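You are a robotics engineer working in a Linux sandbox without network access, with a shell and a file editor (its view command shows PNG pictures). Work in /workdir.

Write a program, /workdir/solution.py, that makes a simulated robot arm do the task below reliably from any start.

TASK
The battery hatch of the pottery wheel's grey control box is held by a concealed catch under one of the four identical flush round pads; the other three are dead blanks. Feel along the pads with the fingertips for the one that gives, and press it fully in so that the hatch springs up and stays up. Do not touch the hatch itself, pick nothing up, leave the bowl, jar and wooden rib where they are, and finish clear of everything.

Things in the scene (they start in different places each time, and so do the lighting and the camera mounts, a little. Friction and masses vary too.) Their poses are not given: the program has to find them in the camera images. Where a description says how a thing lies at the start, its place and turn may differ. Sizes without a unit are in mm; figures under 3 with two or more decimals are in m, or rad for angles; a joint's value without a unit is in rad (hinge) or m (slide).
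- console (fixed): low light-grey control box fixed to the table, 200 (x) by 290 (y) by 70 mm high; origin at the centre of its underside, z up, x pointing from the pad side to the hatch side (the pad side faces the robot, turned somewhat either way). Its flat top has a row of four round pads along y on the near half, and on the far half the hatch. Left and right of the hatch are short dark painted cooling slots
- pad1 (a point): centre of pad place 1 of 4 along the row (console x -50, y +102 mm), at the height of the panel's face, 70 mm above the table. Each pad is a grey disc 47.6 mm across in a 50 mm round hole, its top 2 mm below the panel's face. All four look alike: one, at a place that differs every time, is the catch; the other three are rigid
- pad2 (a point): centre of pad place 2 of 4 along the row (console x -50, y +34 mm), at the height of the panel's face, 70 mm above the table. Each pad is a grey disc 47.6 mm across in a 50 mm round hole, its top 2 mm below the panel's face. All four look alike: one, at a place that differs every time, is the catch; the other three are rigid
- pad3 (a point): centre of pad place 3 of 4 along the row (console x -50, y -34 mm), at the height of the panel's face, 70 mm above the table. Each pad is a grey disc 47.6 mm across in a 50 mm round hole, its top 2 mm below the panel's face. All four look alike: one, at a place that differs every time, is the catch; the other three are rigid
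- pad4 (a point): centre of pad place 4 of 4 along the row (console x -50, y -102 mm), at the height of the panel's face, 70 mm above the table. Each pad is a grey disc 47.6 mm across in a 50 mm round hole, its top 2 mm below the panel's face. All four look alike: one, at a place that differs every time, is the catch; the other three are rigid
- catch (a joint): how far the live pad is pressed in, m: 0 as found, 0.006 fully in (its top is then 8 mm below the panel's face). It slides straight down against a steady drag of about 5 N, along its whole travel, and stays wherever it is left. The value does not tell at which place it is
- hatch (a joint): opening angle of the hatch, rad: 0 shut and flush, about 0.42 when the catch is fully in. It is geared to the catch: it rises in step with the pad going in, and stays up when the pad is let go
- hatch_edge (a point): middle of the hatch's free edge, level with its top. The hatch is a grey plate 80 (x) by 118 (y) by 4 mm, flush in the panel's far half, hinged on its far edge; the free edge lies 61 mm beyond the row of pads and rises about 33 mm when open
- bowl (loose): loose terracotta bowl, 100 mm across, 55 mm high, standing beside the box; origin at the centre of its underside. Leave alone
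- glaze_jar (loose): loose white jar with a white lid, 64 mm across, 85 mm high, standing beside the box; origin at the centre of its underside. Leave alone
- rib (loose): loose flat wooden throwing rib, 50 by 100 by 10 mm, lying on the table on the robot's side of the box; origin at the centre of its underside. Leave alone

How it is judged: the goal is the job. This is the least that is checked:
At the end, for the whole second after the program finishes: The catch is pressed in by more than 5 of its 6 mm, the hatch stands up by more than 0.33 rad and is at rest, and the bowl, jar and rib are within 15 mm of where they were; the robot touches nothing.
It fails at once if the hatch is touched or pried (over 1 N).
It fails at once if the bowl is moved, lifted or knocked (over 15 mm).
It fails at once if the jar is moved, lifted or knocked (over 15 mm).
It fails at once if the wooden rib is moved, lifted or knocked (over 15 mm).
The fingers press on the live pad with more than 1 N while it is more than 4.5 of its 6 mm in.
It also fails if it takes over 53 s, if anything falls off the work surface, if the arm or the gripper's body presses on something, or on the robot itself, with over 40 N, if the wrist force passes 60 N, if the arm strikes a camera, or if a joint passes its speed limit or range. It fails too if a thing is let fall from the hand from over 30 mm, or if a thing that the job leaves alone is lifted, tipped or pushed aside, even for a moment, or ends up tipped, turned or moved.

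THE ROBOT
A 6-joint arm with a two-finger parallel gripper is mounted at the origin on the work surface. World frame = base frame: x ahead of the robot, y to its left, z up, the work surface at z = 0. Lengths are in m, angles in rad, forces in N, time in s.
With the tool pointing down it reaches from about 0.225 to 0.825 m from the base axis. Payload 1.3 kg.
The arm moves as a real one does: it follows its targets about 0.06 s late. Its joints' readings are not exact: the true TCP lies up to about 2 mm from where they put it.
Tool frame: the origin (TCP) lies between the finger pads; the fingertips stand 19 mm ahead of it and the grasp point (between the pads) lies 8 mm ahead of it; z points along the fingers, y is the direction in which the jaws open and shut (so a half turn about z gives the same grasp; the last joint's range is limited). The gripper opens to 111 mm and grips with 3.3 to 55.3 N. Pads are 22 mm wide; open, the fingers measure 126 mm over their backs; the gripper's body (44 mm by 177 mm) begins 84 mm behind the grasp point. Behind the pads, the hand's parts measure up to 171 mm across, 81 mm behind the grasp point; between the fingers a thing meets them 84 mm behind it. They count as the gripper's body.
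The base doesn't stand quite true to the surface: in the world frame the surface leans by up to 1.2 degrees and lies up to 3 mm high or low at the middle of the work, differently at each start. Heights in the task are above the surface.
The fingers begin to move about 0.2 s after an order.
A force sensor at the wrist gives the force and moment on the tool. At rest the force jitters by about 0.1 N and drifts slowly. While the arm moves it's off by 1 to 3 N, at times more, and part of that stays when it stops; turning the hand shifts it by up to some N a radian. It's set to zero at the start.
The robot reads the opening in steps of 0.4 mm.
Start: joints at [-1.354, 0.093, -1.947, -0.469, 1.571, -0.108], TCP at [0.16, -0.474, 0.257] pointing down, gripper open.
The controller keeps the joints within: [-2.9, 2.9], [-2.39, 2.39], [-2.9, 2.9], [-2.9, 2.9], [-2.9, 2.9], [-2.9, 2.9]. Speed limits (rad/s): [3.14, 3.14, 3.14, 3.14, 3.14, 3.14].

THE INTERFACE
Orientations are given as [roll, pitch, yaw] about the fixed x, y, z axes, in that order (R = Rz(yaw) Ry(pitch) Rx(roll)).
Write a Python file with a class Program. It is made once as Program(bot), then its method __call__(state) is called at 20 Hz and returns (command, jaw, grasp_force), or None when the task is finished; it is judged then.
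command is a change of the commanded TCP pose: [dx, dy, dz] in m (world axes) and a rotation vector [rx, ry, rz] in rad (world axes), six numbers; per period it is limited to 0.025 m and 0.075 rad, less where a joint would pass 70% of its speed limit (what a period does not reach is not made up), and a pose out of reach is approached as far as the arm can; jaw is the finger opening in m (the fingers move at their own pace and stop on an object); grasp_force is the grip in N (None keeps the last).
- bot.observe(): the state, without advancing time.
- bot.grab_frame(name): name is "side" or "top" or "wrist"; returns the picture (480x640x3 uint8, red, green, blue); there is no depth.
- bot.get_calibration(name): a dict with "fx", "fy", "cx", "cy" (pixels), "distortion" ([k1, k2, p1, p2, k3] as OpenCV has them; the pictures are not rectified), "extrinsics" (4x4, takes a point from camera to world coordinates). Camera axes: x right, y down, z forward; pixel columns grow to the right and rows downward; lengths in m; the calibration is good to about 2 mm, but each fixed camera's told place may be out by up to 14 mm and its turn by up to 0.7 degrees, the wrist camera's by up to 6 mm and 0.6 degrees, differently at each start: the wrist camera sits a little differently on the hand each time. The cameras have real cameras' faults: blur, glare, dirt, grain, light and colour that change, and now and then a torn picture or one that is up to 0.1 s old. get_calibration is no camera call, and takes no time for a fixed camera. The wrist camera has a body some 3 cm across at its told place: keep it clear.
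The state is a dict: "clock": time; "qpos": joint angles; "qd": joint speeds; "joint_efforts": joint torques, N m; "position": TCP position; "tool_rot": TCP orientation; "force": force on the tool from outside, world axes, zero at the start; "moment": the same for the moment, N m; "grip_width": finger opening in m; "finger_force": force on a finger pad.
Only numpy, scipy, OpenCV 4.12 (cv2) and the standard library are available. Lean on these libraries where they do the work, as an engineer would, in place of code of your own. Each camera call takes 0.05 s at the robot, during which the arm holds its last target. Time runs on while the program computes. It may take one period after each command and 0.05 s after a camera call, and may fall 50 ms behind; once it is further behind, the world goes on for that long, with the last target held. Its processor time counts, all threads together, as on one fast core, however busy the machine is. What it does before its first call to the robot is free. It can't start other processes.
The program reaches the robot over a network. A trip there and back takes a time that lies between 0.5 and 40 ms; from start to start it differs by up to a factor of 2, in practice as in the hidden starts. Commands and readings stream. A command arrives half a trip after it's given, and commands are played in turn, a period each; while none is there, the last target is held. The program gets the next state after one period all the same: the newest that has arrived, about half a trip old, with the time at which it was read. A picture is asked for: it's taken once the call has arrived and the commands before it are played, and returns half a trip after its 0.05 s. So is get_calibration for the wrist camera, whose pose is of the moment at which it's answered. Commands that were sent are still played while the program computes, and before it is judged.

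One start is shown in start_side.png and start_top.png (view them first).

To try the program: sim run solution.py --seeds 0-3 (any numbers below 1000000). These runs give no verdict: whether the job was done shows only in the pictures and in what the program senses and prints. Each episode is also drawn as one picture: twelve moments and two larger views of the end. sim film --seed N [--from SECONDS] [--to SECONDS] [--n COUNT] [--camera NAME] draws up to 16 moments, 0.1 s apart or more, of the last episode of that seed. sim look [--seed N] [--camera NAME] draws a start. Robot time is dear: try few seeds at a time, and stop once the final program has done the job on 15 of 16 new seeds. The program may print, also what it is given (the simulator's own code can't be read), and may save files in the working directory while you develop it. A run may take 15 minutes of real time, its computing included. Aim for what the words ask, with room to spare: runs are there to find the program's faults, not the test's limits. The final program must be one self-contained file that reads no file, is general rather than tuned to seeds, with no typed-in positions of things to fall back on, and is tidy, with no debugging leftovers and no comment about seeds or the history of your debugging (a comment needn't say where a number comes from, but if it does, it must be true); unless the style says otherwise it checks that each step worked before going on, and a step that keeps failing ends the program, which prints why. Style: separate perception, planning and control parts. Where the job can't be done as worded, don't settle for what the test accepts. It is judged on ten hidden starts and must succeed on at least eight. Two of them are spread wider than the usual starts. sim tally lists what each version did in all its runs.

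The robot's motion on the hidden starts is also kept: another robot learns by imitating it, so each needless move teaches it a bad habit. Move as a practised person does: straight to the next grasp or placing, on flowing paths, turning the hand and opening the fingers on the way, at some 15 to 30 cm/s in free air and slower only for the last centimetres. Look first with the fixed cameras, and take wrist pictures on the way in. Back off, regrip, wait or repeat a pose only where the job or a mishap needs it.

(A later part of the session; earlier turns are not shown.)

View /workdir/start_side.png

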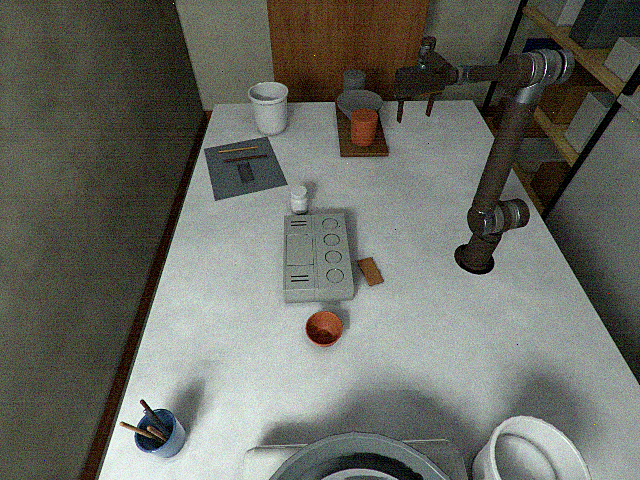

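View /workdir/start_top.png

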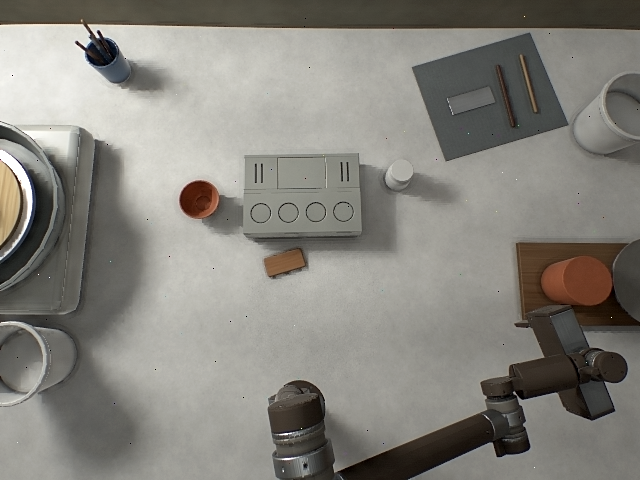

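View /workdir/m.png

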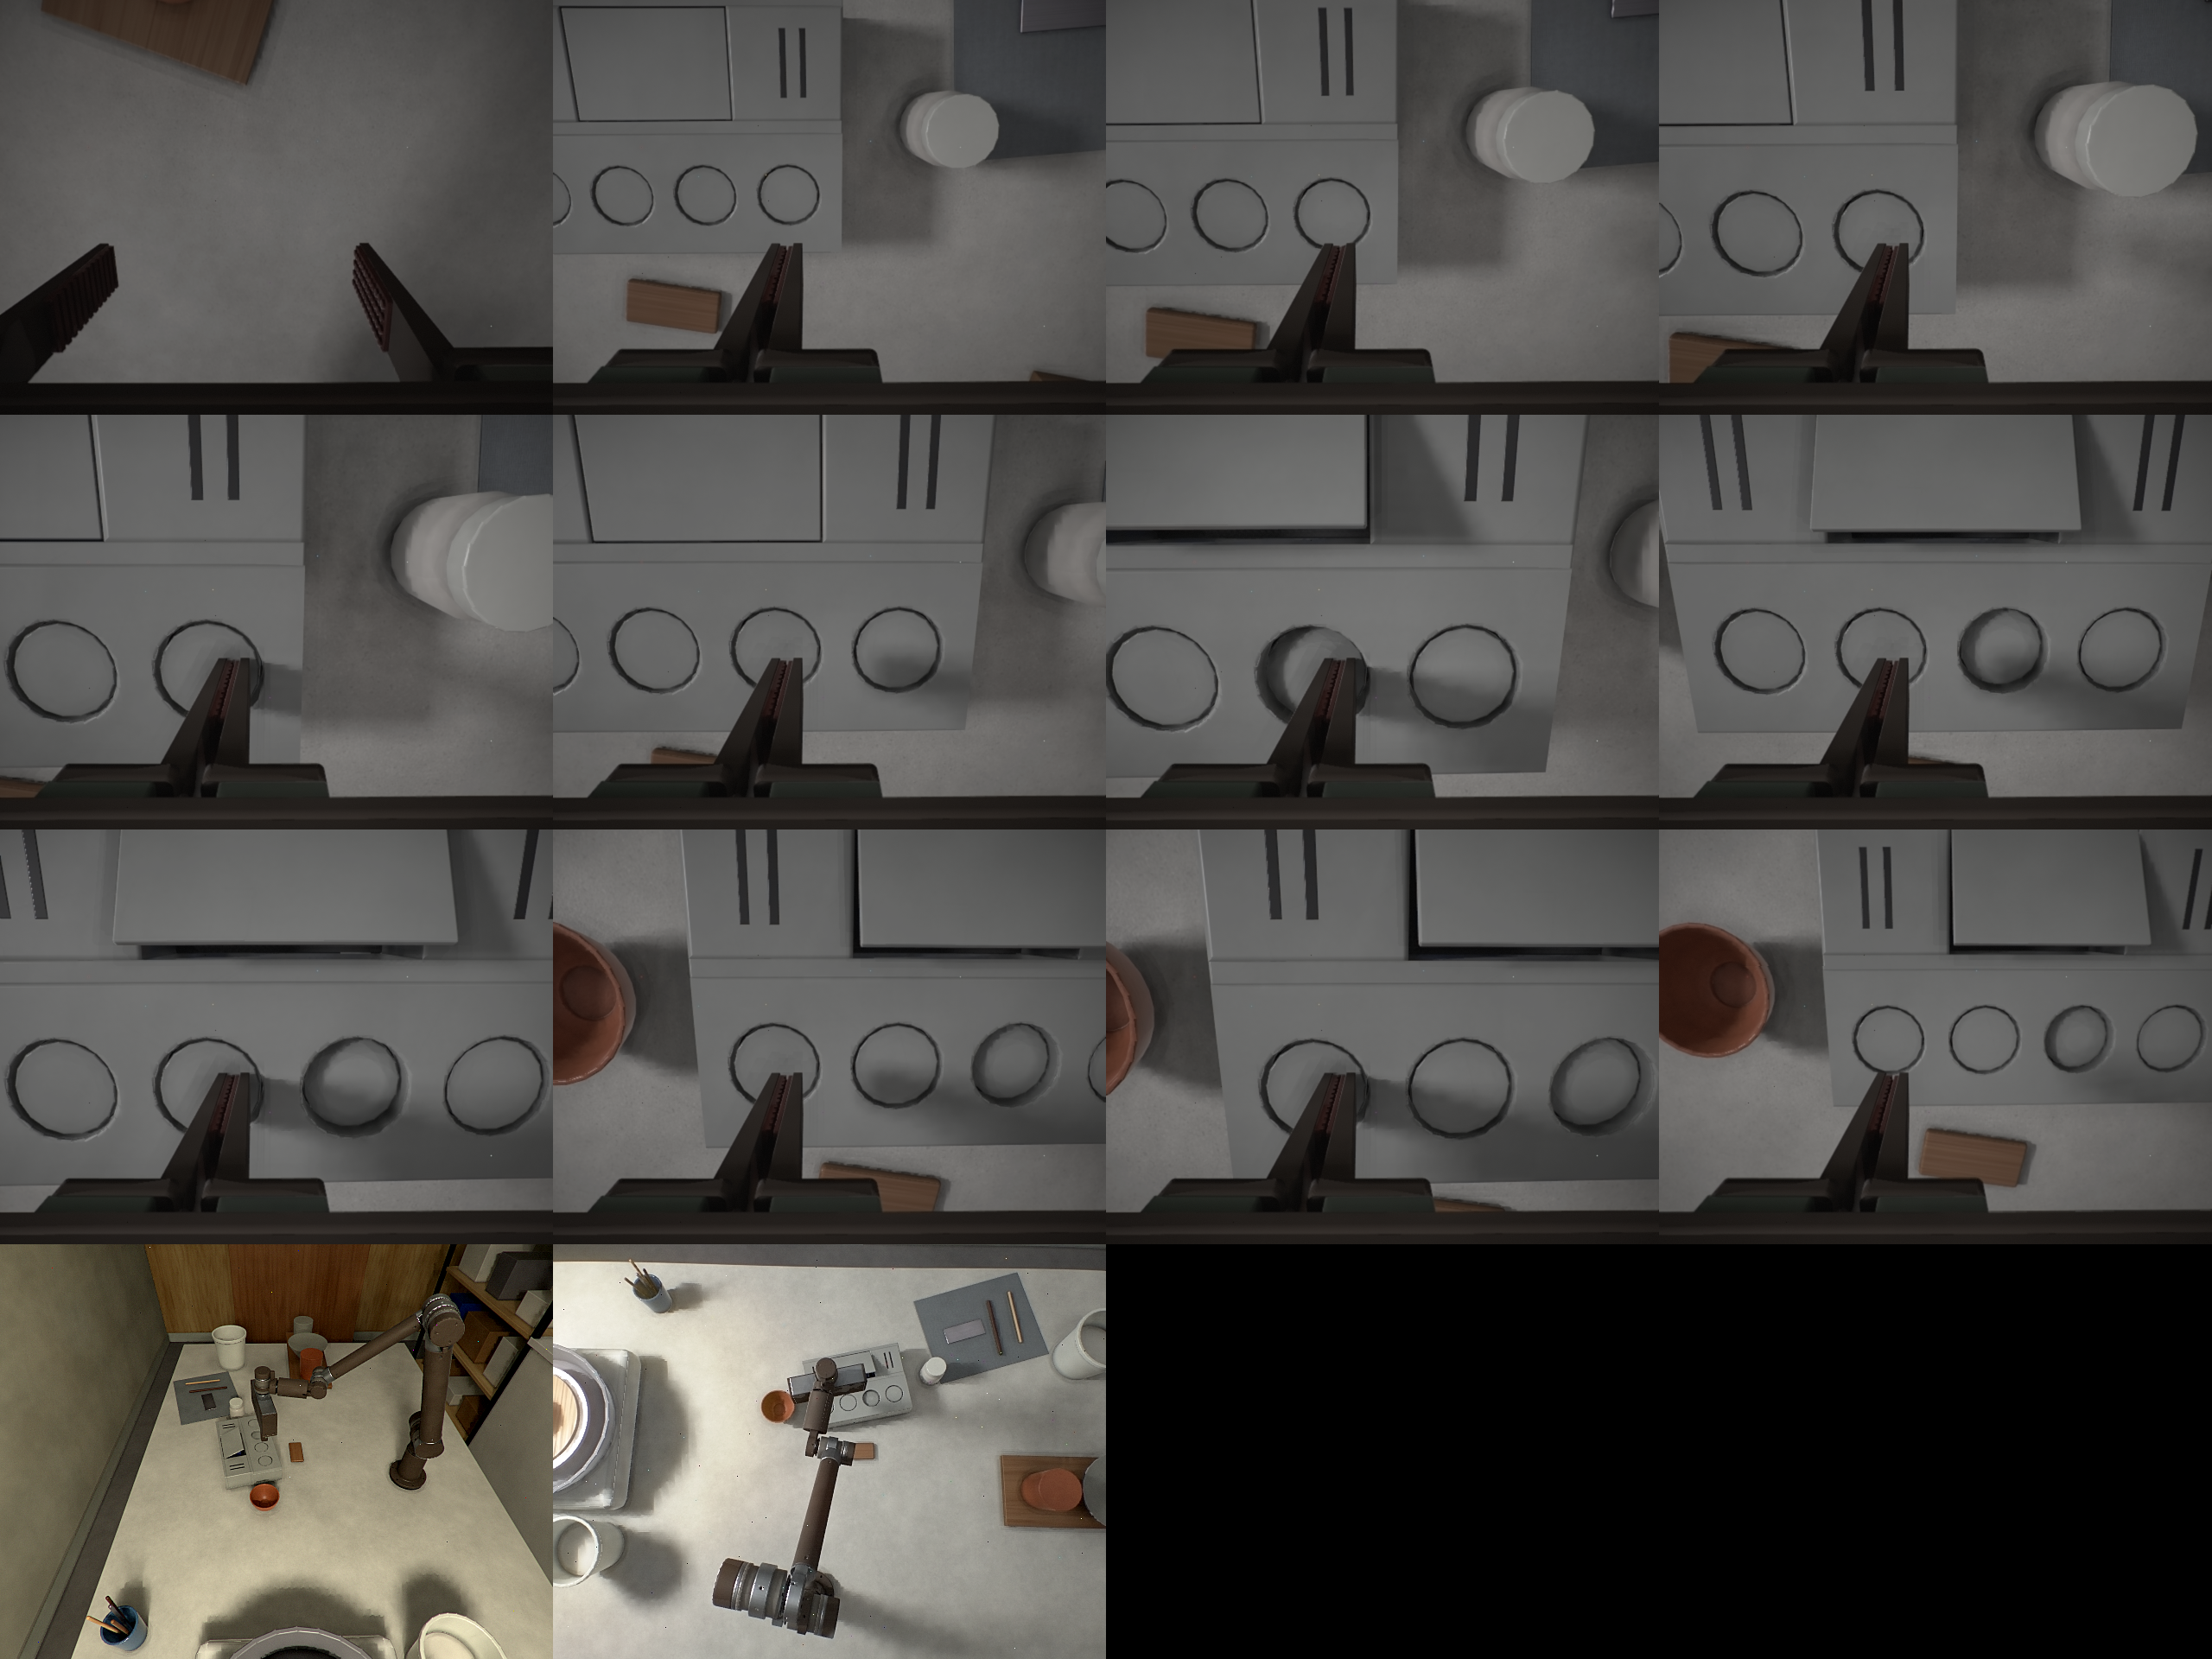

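```bash
cd /workdir; cat > t.py <<'E'
import pickle,glob,numpy as np,cv2
np.set_printoptions(precision=1,suppress=True)
Rm=np.array([[0,-.9653,-.2611],[1,0,0],[0,-.2611,.9653]]);t=np.array([.0746,.0206,-.1458])
log,pics=pickle.load(open('data/ex.pkl','rb'))
from scipy.spatial.transform import Rotation as R
s=pics[3][3];T=np.eye(4);T[:3,:3]=R.from_euler('xyz',s['tool_rot']).as_matrix();T[:3,3]=s['position']
M=np.linalg.inv(T)@pics[3][2]['extrinsics'];print(M*1000);Rm=M[:3,:3];t=M[:3,3]
I=[]
for f in sorted(glob.glob('data/snap*')):
    im,c=pickle.load(open(f,'rb'))['wrist'];g=cv2.GaussianBlur(im[...,1],(0,0),1)
    K=np.array([[c['fx'],0,c['cx']],[0,c['fy'],c['cy']],[0,0,1]]);o=[]
    for a,b in((70,170),(370,460)):
        r=g[250:320,a:b];m=r<0.65*np.median(r[:15]);y=np.argmax(m.sum(1)>4);x=np.nonzero(m[y+2])[0].mean()
        d=Rm@np.r_[cv2.undistortPoints(np.array([[[x+a,y+249.5]]]),K,c['distortion']).ravel(),1]
        o.append((t+d*(0.019-t[2])/d[2])*1000)
    print(f,(o[0]+o[1])/2,o[1]-o[0]);I.append(im[240:400,:,::-1])
I=np.vstack(I);J=cv2.resize(pics[2][1][230:390,200:340,::-1],None,fx=6,fy=6)
cv2.imwrite('m.png',cv2.convertScaleAbs(np.hstack([I,J]),alpha=1.8))
E
python3 t.py
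```

View /workdir/m.png

```text
[[  -0.1 -965.2 -261.4   74.5]
 [1000.     0.1   -0.9   20.6]
 [   0.9 -261.4  965.2 -145.6]
 [   0.     0.     0.  1000. ]]
data/snap_105378783.pkl [ 7.2  1.6 19. ] [ -0.7 120.5   0. ]
data/snap_117704486.pkl [ 9.1  1.7 19. ] [  0.6 124.5   0. ]
data/snap_119243440.pkl [14.1  0.9 19. ] [  1. 118.   0.]
data/snap_122783566.pkl [10.4  0.2 19. ] [  0.6 123.2  -0. ]
data/snap_134653254.pkl [ 8.3 -3.5 19. ] [  0.6 121.4   0. ]
data/snap_153166913.pkl [16.5  2.4 19. ] [ -0.3 119.4   0. ]
```

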